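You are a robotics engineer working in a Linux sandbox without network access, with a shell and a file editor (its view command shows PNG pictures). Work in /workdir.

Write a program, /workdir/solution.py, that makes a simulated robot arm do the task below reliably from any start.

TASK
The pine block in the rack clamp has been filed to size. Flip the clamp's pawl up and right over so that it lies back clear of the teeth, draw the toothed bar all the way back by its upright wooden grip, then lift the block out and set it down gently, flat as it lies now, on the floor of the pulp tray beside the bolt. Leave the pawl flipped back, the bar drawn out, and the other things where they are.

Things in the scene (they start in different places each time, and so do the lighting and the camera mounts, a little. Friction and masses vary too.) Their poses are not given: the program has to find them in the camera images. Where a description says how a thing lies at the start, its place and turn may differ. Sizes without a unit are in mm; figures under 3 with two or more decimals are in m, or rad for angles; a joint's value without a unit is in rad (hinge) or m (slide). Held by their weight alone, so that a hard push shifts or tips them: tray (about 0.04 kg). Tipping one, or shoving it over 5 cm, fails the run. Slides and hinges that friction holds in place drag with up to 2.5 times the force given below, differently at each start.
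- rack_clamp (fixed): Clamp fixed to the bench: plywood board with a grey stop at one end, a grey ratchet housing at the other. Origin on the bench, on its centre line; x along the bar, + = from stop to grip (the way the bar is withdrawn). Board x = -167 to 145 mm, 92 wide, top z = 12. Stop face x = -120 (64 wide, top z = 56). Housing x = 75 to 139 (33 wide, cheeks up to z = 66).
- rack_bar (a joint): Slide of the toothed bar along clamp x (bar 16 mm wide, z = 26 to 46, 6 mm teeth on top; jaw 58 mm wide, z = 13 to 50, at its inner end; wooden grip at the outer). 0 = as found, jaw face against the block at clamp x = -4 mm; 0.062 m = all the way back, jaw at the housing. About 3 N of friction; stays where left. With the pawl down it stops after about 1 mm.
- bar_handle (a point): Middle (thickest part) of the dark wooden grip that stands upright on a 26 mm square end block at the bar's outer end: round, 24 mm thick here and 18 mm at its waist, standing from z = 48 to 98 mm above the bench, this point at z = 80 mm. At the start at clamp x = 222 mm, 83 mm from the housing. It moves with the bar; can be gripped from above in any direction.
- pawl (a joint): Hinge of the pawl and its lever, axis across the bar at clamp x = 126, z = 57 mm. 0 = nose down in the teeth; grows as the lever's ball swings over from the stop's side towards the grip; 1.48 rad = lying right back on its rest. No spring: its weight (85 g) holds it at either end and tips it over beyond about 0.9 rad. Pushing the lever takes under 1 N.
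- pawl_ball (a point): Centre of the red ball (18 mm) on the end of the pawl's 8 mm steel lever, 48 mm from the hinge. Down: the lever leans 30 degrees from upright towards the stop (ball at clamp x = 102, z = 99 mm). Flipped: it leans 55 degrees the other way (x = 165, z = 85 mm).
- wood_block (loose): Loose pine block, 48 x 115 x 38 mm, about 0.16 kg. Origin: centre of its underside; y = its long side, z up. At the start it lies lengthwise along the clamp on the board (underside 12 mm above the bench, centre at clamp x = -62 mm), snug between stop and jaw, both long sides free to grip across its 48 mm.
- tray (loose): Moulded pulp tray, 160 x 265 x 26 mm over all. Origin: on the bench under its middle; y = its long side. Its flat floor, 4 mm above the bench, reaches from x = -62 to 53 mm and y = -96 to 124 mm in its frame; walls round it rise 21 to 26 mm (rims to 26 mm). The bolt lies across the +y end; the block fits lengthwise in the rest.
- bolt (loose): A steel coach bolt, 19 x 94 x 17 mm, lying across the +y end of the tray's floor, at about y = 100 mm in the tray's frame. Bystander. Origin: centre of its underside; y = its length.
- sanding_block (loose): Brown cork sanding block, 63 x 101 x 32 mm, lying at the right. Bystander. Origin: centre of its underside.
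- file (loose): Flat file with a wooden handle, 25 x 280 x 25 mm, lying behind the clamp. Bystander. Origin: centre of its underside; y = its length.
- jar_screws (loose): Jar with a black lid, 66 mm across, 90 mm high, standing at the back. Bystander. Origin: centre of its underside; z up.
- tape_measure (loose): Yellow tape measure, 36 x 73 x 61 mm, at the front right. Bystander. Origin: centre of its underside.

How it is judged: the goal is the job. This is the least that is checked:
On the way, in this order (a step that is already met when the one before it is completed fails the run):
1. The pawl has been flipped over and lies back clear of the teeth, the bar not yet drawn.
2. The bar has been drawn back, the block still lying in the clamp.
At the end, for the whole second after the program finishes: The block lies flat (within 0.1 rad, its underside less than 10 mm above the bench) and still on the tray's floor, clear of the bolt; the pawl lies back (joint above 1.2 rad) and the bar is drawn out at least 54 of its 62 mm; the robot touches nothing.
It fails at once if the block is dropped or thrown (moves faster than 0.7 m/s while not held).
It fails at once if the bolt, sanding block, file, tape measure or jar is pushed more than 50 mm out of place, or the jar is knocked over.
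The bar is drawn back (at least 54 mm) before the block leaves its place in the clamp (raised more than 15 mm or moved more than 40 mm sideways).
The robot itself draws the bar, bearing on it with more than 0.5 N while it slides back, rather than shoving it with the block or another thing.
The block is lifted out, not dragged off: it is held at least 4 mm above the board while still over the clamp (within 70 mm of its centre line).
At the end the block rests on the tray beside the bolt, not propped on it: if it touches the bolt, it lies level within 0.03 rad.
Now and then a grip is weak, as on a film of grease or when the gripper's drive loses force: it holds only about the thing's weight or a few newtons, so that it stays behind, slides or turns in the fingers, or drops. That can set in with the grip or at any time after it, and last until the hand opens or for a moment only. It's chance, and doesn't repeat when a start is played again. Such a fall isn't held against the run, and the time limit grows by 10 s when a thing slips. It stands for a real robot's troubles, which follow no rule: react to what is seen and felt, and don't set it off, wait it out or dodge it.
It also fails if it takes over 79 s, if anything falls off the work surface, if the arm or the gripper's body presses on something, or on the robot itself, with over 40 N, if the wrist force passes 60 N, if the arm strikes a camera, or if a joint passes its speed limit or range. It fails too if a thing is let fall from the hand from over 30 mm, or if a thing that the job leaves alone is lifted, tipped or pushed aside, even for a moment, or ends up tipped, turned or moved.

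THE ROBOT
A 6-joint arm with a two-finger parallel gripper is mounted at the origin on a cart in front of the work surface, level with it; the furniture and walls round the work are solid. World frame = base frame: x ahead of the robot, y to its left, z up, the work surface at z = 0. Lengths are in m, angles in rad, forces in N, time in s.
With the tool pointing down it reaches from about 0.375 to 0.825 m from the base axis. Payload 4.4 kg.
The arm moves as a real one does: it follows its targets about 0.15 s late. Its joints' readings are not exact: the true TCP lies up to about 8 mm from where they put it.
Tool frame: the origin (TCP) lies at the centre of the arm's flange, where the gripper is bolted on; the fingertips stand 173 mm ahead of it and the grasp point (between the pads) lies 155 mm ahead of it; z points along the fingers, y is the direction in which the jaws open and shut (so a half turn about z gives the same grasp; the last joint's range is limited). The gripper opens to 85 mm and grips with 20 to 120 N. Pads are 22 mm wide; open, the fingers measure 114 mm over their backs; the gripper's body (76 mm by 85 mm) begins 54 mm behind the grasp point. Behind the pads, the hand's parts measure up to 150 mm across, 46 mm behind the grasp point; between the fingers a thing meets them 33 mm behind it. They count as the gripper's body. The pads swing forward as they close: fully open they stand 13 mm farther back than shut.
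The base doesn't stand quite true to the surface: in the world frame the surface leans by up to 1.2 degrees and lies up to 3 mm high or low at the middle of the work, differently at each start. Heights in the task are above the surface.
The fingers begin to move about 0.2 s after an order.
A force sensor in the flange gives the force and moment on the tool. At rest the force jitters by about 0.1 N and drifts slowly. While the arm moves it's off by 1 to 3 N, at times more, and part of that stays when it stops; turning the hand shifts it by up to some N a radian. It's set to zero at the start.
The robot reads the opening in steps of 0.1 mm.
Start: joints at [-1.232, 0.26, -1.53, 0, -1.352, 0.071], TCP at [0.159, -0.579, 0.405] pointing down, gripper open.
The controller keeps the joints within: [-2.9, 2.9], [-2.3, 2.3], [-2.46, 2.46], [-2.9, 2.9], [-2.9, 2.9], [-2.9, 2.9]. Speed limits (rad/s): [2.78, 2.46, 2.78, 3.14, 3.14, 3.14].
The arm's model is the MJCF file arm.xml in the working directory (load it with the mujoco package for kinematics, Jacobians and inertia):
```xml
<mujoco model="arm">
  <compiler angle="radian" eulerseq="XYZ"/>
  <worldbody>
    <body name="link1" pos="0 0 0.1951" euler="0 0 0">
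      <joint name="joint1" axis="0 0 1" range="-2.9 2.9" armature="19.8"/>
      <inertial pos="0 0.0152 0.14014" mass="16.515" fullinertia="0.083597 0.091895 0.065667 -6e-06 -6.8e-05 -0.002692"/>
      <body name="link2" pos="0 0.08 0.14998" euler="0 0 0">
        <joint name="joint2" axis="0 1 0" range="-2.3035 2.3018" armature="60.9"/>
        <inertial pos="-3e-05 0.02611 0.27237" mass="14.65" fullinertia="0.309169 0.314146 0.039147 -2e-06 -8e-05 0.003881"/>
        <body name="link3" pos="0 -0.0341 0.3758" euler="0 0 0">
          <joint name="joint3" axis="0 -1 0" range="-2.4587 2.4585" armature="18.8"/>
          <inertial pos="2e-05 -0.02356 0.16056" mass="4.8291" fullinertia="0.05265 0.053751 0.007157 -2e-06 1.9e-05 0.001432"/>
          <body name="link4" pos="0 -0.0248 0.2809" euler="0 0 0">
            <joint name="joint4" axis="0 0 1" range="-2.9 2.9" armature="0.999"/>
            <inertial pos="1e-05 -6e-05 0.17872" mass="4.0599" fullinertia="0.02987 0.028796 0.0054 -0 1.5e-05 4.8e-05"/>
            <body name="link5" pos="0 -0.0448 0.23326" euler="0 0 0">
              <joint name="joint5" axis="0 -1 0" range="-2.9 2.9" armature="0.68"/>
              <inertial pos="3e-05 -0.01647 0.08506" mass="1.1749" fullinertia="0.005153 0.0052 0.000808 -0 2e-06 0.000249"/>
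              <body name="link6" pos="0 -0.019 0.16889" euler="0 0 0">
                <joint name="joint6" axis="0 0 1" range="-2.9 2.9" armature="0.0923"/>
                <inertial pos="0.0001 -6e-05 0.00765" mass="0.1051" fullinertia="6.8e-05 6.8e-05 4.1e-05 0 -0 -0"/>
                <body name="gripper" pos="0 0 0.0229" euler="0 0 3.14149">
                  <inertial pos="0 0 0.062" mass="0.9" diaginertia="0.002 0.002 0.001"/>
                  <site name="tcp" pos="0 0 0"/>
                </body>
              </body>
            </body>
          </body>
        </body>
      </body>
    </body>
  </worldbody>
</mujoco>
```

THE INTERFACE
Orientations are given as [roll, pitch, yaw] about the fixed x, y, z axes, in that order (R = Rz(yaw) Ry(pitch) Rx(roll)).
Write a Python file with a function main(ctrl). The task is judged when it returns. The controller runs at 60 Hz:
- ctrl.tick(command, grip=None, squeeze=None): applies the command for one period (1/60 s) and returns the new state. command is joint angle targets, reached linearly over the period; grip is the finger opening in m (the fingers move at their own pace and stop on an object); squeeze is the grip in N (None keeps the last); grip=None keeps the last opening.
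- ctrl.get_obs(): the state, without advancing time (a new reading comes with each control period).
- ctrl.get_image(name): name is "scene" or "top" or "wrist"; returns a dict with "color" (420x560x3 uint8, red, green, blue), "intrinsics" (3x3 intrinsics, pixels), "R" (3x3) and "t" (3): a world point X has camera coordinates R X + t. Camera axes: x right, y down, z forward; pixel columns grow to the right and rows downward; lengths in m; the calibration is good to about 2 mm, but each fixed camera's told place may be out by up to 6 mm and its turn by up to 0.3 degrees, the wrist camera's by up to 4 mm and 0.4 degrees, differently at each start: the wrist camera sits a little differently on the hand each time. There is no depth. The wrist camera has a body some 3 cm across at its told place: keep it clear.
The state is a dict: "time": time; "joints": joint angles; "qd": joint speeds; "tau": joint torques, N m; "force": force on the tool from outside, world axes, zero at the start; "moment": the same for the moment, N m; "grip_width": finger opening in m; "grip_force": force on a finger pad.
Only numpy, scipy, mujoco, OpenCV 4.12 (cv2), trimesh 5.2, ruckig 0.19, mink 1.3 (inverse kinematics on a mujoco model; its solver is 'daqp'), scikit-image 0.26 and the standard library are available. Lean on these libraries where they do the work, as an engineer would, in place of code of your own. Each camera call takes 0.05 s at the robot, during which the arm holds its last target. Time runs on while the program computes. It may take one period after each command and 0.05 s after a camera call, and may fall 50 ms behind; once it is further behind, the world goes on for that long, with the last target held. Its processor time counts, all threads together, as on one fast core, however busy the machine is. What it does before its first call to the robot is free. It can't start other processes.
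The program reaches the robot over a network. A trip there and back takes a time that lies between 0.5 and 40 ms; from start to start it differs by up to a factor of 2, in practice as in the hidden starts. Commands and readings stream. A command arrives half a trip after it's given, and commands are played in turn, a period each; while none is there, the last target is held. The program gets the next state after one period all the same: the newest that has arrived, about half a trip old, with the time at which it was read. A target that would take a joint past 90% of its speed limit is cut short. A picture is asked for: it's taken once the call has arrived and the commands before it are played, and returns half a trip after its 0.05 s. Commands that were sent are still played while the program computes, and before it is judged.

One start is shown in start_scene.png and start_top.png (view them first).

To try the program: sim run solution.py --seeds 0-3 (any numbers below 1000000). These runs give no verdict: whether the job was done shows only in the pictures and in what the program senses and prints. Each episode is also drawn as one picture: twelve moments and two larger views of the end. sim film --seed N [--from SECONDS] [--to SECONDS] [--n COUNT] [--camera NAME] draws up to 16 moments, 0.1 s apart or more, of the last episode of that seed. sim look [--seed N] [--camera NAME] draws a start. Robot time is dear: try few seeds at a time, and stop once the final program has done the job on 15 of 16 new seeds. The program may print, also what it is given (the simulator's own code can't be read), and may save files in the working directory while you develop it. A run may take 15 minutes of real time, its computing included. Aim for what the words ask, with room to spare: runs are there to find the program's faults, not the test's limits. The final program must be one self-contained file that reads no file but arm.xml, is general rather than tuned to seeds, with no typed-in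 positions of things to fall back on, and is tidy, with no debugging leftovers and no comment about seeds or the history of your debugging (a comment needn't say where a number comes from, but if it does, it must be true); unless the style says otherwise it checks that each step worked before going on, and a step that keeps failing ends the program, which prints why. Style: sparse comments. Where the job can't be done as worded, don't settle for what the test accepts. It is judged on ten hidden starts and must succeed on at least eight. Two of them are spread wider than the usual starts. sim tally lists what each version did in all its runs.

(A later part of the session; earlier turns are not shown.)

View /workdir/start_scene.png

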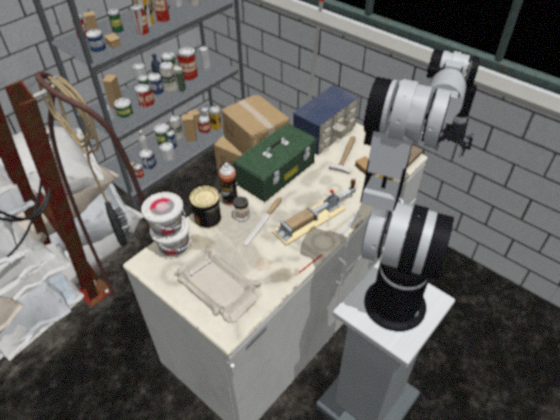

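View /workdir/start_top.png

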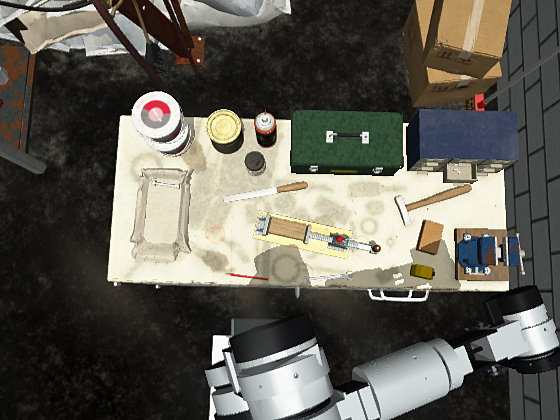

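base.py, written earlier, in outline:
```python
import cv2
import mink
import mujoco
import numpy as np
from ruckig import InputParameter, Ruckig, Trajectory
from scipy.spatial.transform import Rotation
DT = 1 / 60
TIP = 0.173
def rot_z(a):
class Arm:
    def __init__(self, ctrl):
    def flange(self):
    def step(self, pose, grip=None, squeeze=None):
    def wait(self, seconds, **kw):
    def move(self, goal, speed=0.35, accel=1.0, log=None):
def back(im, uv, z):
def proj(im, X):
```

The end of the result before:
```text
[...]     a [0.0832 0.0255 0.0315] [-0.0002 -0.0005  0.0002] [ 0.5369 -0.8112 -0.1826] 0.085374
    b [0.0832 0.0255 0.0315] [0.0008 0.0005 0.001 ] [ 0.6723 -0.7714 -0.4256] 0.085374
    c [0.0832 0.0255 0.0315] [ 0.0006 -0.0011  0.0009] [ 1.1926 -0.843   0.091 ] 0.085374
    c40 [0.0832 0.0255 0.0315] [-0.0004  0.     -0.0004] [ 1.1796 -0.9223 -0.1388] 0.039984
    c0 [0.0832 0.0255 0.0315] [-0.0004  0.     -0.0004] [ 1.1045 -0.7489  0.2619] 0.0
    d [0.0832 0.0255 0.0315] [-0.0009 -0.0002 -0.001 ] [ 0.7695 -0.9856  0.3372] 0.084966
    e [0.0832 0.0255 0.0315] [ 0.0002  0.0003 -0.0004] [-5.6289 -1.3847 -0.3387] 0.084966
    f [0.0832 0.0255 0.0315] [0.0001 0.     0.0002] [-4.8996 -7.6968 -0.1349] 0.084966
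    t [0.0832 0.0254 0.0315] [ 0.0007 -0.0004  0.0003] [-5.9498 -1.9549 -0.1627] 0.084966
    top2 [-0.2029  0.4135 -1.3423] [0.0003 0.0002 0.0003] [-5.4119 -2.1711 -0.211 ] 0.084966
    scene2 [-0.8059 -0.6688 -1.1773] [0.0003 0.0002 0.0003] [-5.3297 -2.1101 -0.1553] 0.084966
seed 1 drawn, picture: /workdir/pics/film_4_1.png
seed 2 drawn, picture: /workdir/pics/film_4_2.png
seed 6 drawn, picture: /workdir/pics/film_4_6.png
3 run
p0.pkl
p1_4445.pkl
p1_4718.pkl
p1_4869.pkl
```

```bash
cd /workdir; python -c "
import cv2,numpy as np,pickle
o=pickle.load(open('d/p1_4869.pkl','rb'))
I=[o[k]['color'][...,::-1] for k in ['a','b','c','c40','c0','d','e','f','t']]
cv2.imwrite('m.png',np.vstack([np.hstack(I[:3]),np.hstack(I[3:6]),np.hstack(I[6:])]))
I=[pickle.load(open(f'd/p1_{s}.pkl','rb'))[k]['color'][...,::-1] for s in (4445,4718) for k in ['c','c0','t']]+[o['top2']['color'][...,::-1],o['scene2']['color'][...,::-1],o['top']['color'][...,::-1]]
cv2.imwrite('m2.png',np.vstack([np.hstack(I[:3]),np.hstack(I[3:6]),np.hstack(I[6:])]))
"
```

View /workdir/m.png

View /workdir/m2.png

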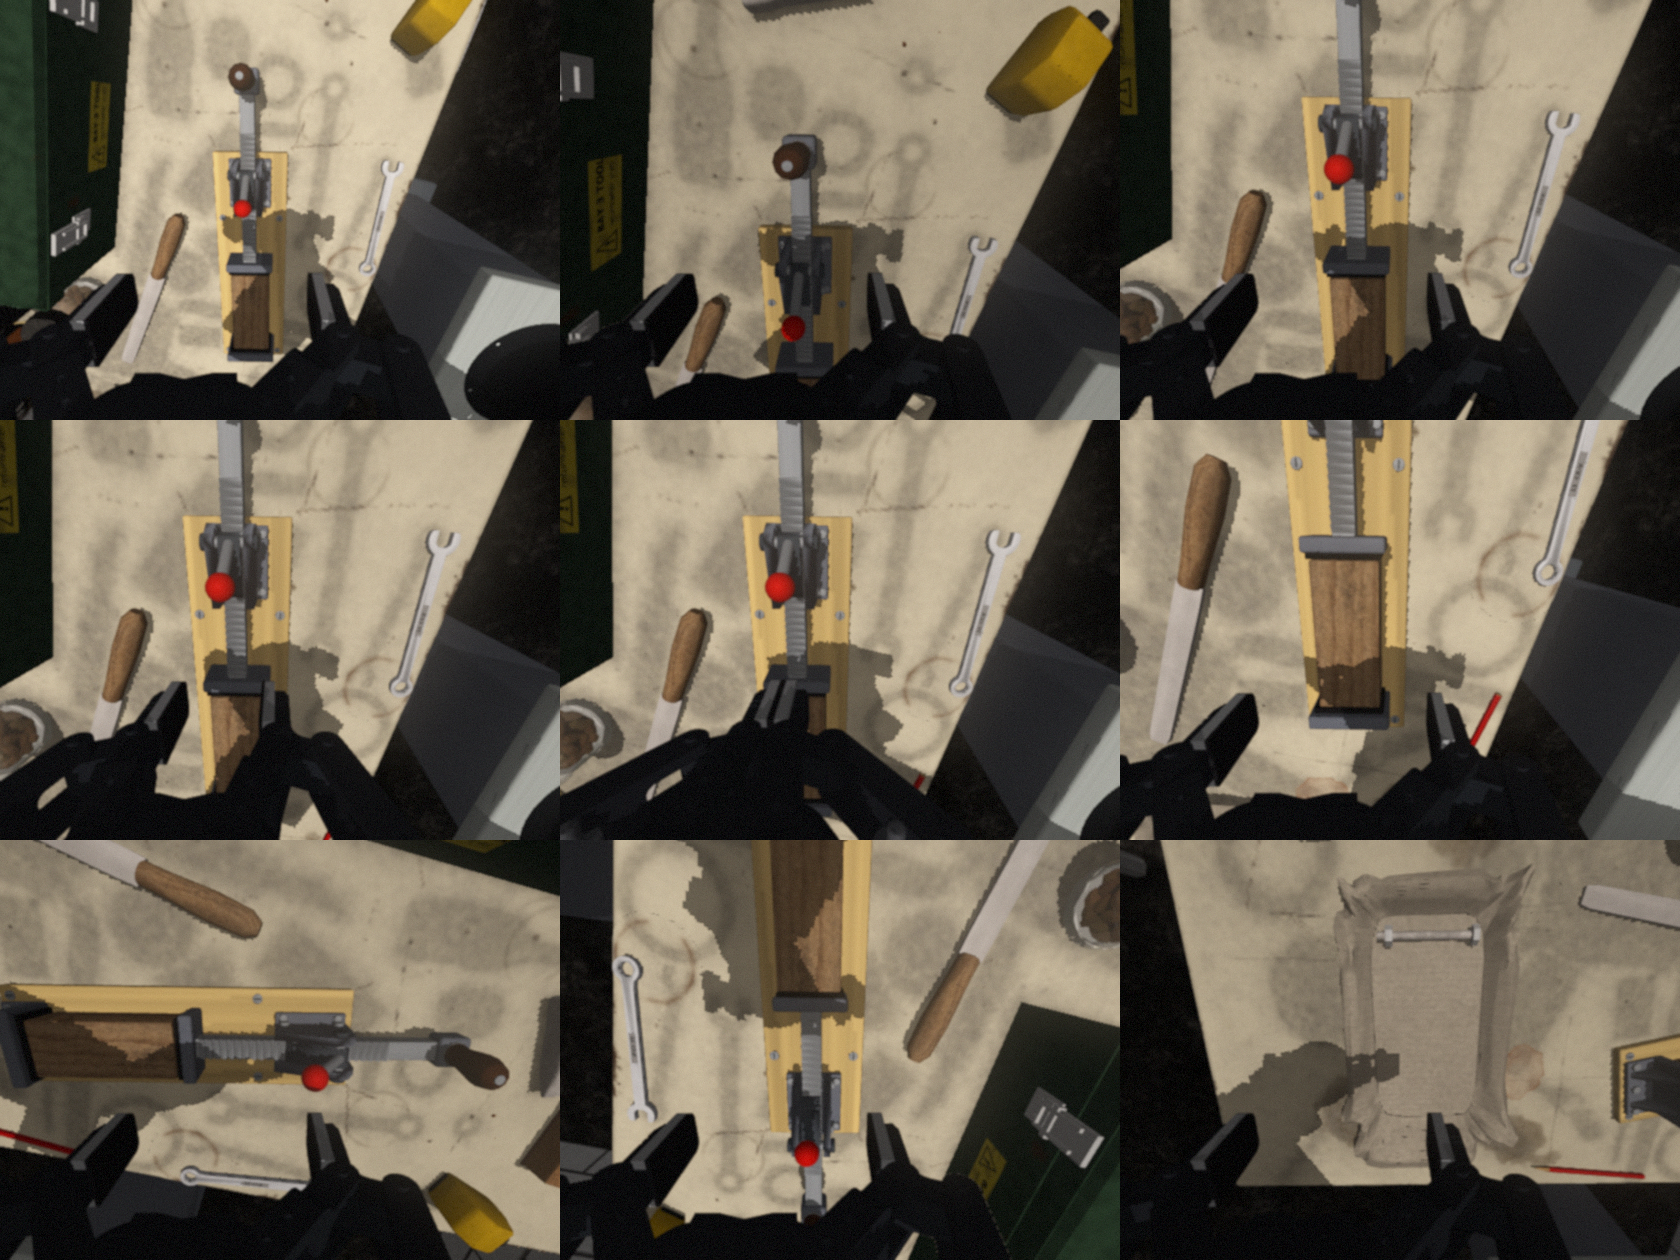

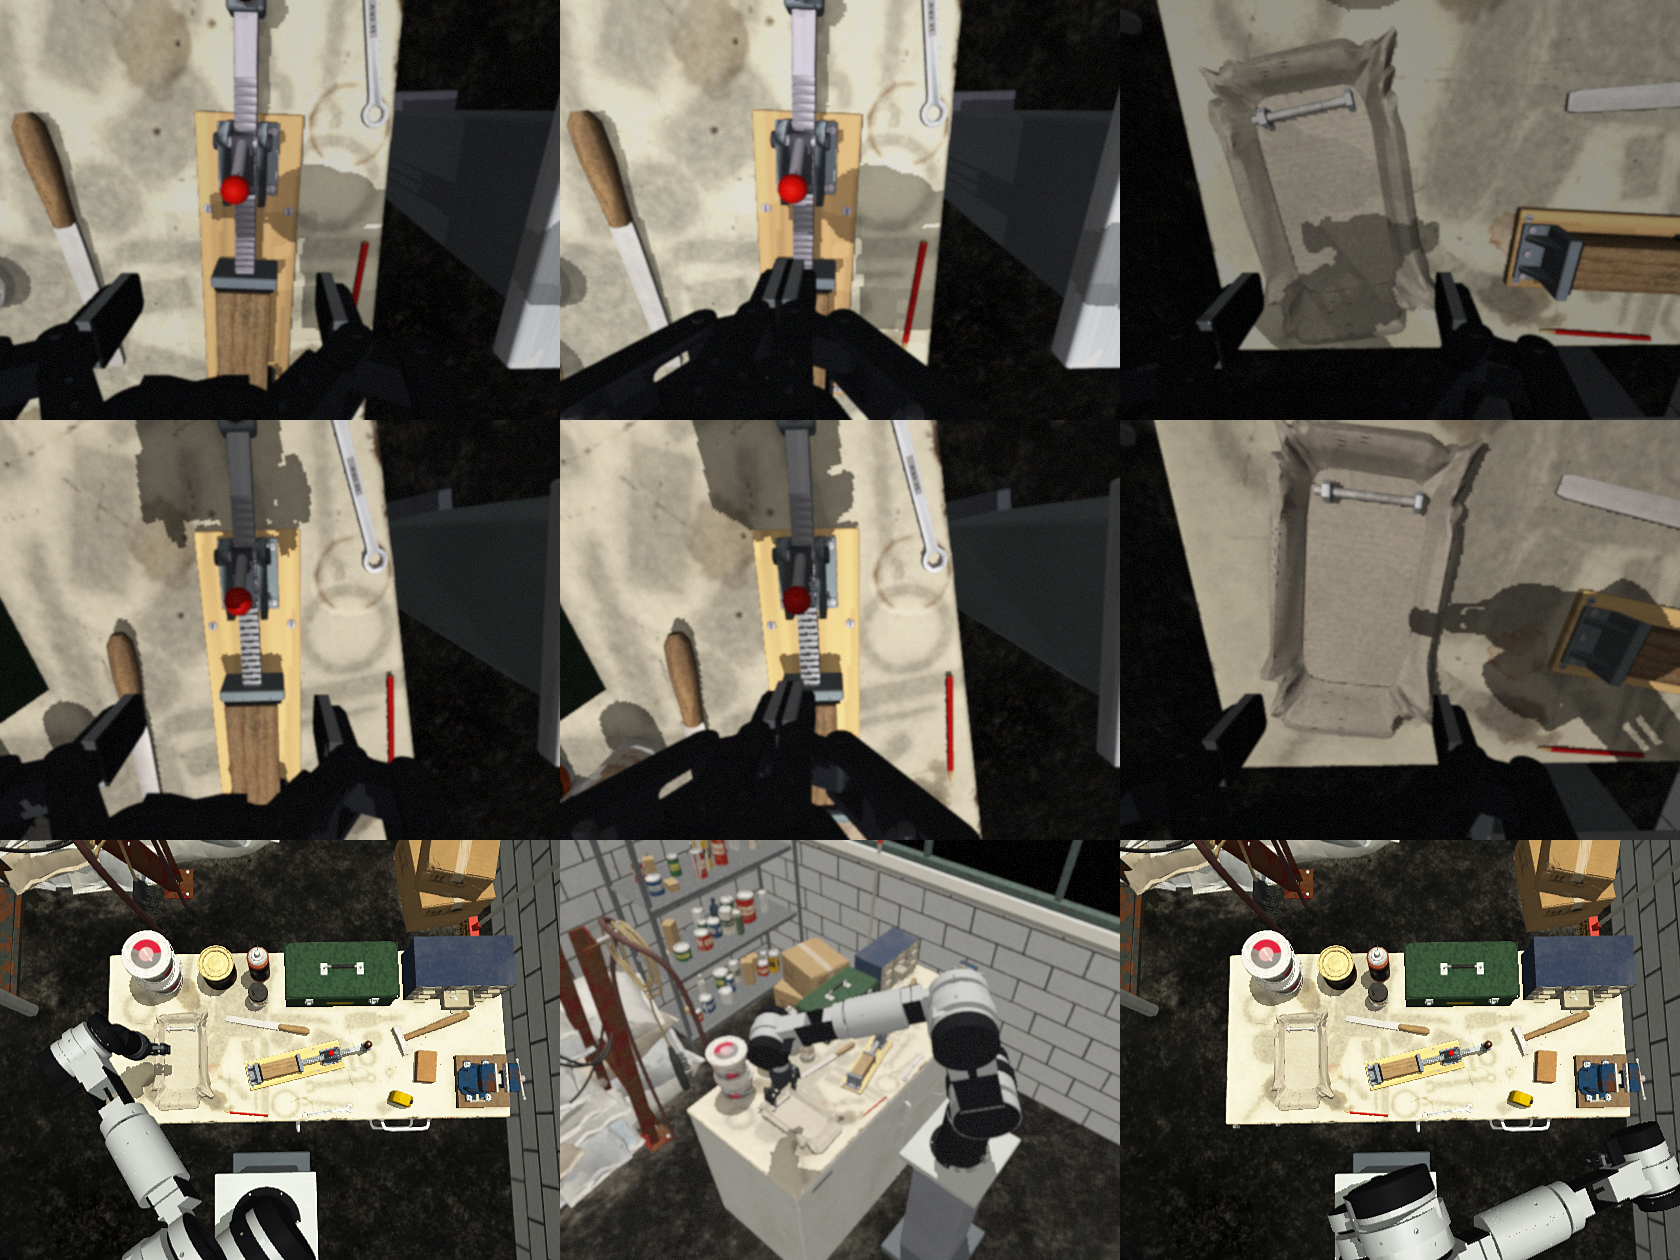

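```bash
cd /workdir; cat > v.py <<'E'
import cv2,numpy as np,pickle
rows=[]
for s in (4869,4445,4718):
  o=pickle.load(open(f'd/p1_{s}.pkl','rb'))
  r=[]
  for k in ['top','t','d','a']:
    c=o[k]['color']
    if k=='top': c=cv2.resize(c[120:330,90:370],None,fx=2,fy=2)
    c=np.log(cv2.GaussianBlur(c.astype(np.float32),(0,0),1.2)+2)
    rg=c[...,0]-c[...,1];gb=c[...,1]-c[...,2]
    f=(rg-0.4*gb+0.06)/0.16 if k in('top','t') else (rg-.3*gb+.1)/.5
    r.append(cv2.applyColorMap(np.clip(f*255,0,255).astype(np.uint8),cv2.COLORMAP_TURBO))
  rows.append(np.hstack(r))
cv2.imwrite('m.png',np.vstack(rows))
E
python v.py
```

View /workdir/m.png

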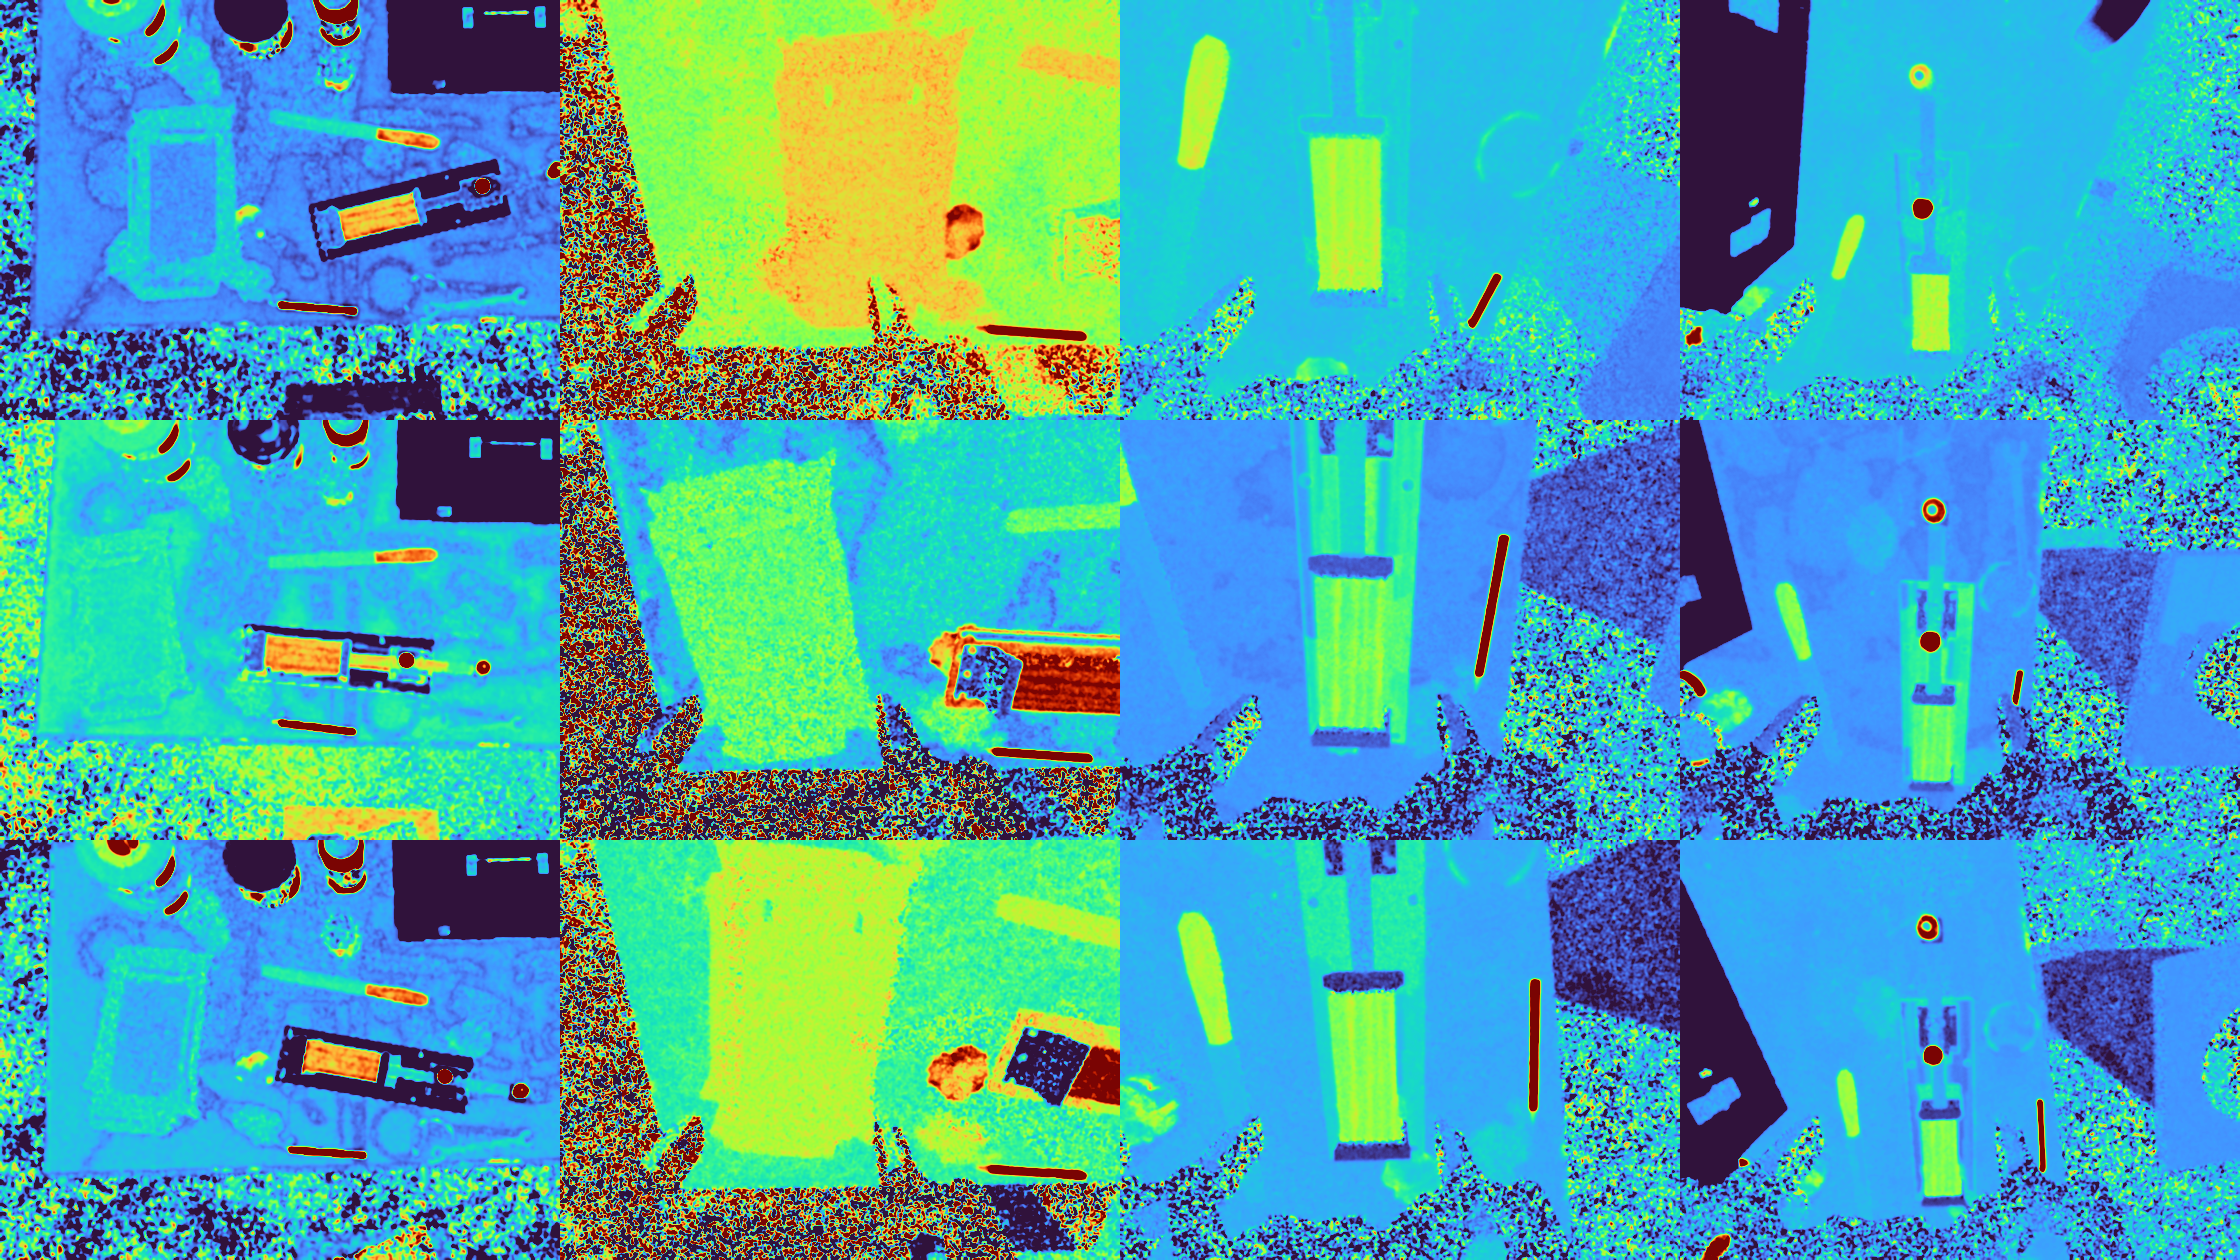

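```bash
cd /workdir; mkdir -p tops; for s in $(seq 10 45); do f=$(sim look --seed $s --camera top | awk '{print $2}'); cp $f tops/$s.png; done
cat > v.py <<'E'
import cv2,numpy as np,pickle
from base import *
def ortho(im,img,c,half,z,res):
    xs=c[0]+np.arange(-half[0],half[0],res);ys=c[1]+np.arange(-half[1],half[1],res)
    X,Y=np.meshgrid(xs,ys,indexing='ij');uv=proj(im,np.dstack([X,Y,X*0+z])).astype(np.float32)
    return cv2.remap(img,uv[...,0],uv[...,1],cv2.INTER_LINEAR)[::-1,::-1]
rows=[]
for s in (4869,4445,4718):
  o=pickle.load(open(f'd/p1_{s}.pkl','rb'))
  r=[]
  for k in ['top','t']:
    c=ortho(o[k],o[k]['color'],(.53,.32),(.2,.2),.015,.001); r.append(c[...,::-1])
    c=np.log(cv2.GaussianBlur(c.astype(np.float32),(0,0),1.2)+2)
    rg=c[...,0]-c[...,1];gb=c[...,1]-c[...,2]
    f=(rg+.02)/0.1 if k=='top' else (rg-.4*gb+.06)/.16
    r.append(cv2.applyColorMap(np.clip(f*255,0,255).astype(np.uint8),cv2.COLORMAP_TURBO))
  rows.append(np.hstack(r))
cv2.imwrite('m.png',np.vstack(rows))
I=[cv2.imread(f'tops/{s}.png')[130:300,95:445] for s in range(10,46)]
cv2.imwrite('m2.png',np.vstack([np.hstack(I[i:i+6]) for i in range(0,36,6)]))
E
python v.py
```

View /workdir/m.png

View /workdir/m2.png

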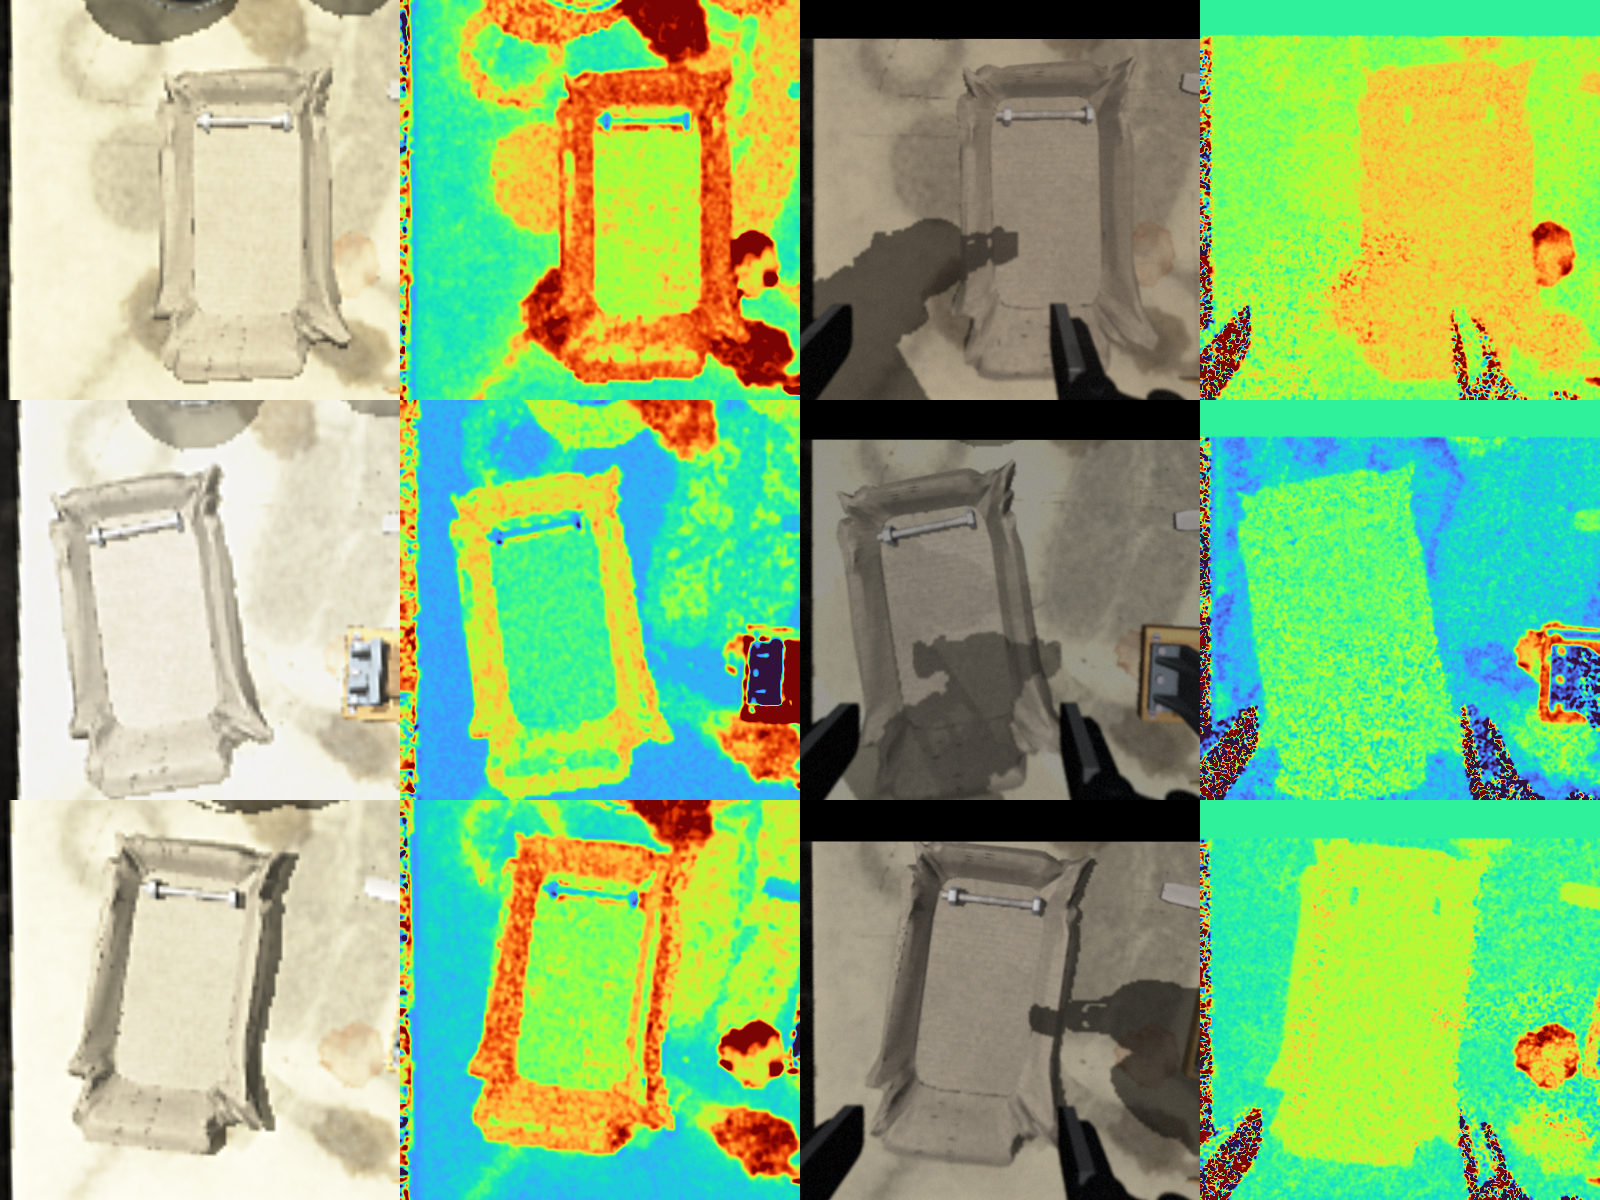

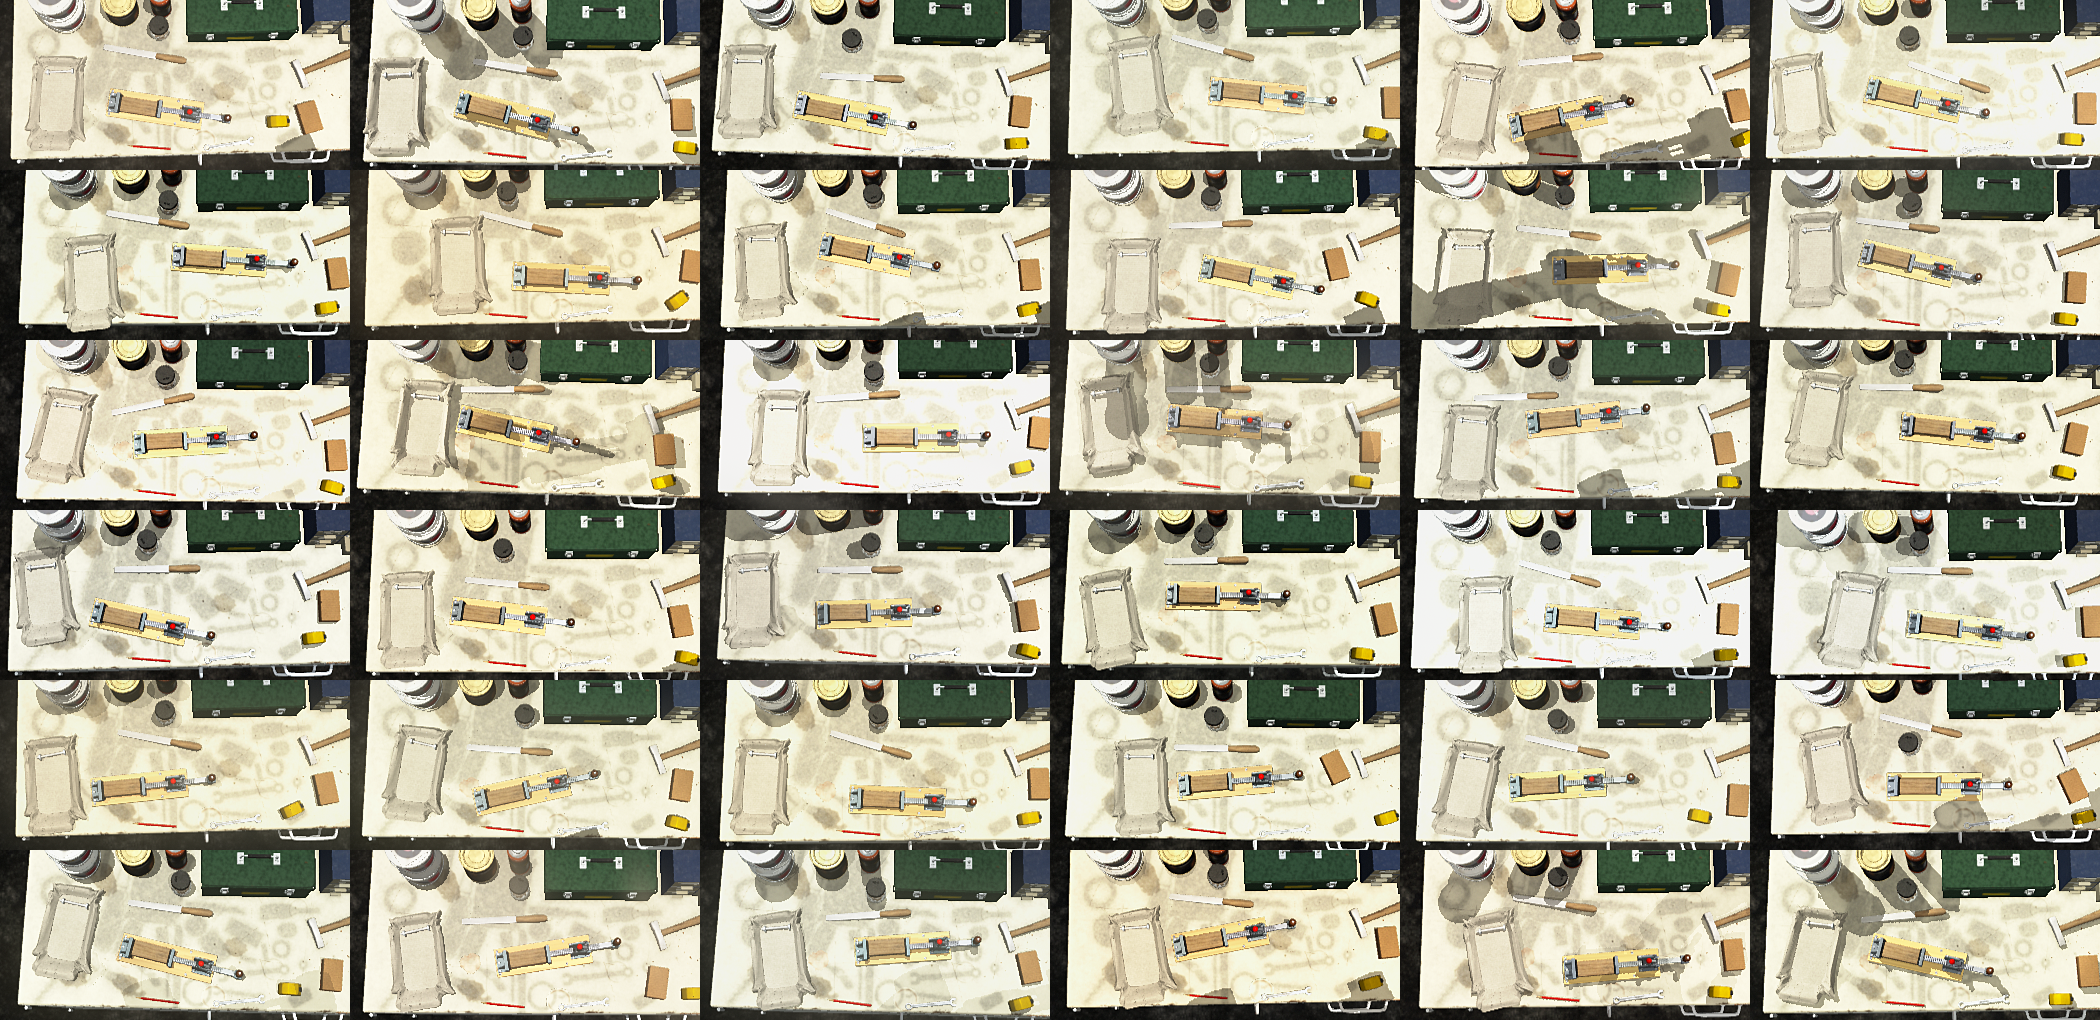

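```bash
cd /workdir; cat > v.py <<'E'
import cv2,numpy as np,pickle
from base import *
np.set_printoptions(precision=3,suppress=True)
for s in (4869,4445,4718):
  o=pickle.load(open(f'd/p1_{s}.pkl','rb')); org,a=o['clamp']
  for k in ['top','a','d']:
    im=o[k];c=cv2.GaussianBlur(im['color'].astype(np.float32),(0,0),1.2); L=np.log(c+2)
    b=c.min(2)>60
    print(s,k,'median',np.median((L[...,0]-L[...,1])[b]).round(3),np.median((L[...,1]-L[...,2])[b]).round(3),end=' | ')
    for n,p in dict(block=(-.06,0,.05),board=(.03,.033,.012),board2=(.03,-.033,.012),stop=(-.127,0,.056)).items():
      u,v=np.rint(proj(im,org+rot_z(a)@p)).astype(int)
      if 0<=v<420: l=L[v,u];print(n,c[v,u].round(),np.array([l[0]-l[1],l[1]-l[2]]),end=' ')
    print()
  print(o['a']['color'][400:,200:300].reshape(-1,3).mean(0),o['a']['color'][400:,200:300].reshape(-1,3).std(0))
E
python v.py
```

```text
4869 top median 0.016 0.109 | block [196. 157. 101.] [0.22  0.434] board [250. 238. 152.] [0.05  0.446] board2 [243. 224. 136.] [0.078 0.496] stop [115. 118. 118.] [-0.027 -0.003] 
4869 a median 0.074 0.153 | block [75. 57. 40.] [0.273 0.334] board [180. 150.  94.] [0.179 0.456] board2 [109.  89.  57.] [0.195 0.432] stop [53. 53. 57.] [-0.005 -0.062] 
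4869 d median 0.08 0.16 | block [137. 103.  71.] [0.273 0.361] board [212. 179. 114.] [0.168 0.446] board2 [195. 163. 104.] [0.174 0.445] stop [49. 50. 53.] [-0.014 -0.055] 
[12.438 12.745 14.405] [4.669 4.66  4.494]
4445 top median 0.004 0.031 | block [206. 172. 124.] [0.178 0.322] board [245. 230. 167.] [0.062 0.315] board2 [244. 226. 162.] [0.076 0.33 ] stop [126. 128. 126.] [-0.017  0.016] 
4445 a median 0.032 0.114 | block [145. 117.  85.] [0.207 0.317] board [209. 171. 117.] [0.195 0.373] board2 [219. 182. 126.] [0.186 0.359] stop [125. 101.  71.] [0.216 0.335] 
4445 d median 0.035 0.122 | block [82. 66. 47.] [0.203 0.335] board [201. 165. 112.] [0.196 0.38 ] board2 [207. 169. 117.] [0.201 0.366] stop [129. 102.  72.] [0.231 0.337] 
[ 9.014  9.992 11.26 ] [4.868 4.904 4.888]
4718 top median 0.011 0.075 | block [195. 159. 106.] [0.205 0.395] board [246. 232. 157.] [0.057 0.387] board2 [248. 238. 166.] [0.04  0.361] stop [105. 114. 111.] [-0.076  0.029] 
4718 a median 0.049 0.124 | block [165. 133.  96.] [0.216 0.32 ] board [238. 212. 145.] [0.115 0.38 ] board2 [244. 223. 154.] [0.086 0.367] stop [46. 49. 49.] [-0.061 -0.012] 
4718 d median 0.056 0.137 | block [138. 111.  80.] [0.22  0.321] board [97. 79. 51.] [0.201 0.431] board2 [105.  85.  55.] [0.207 0.426] stop [15. 15. 16.] [ 0.025 -0.081] 
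[10.843 11.464 12.537] [4.615 4.578 4.557]
```

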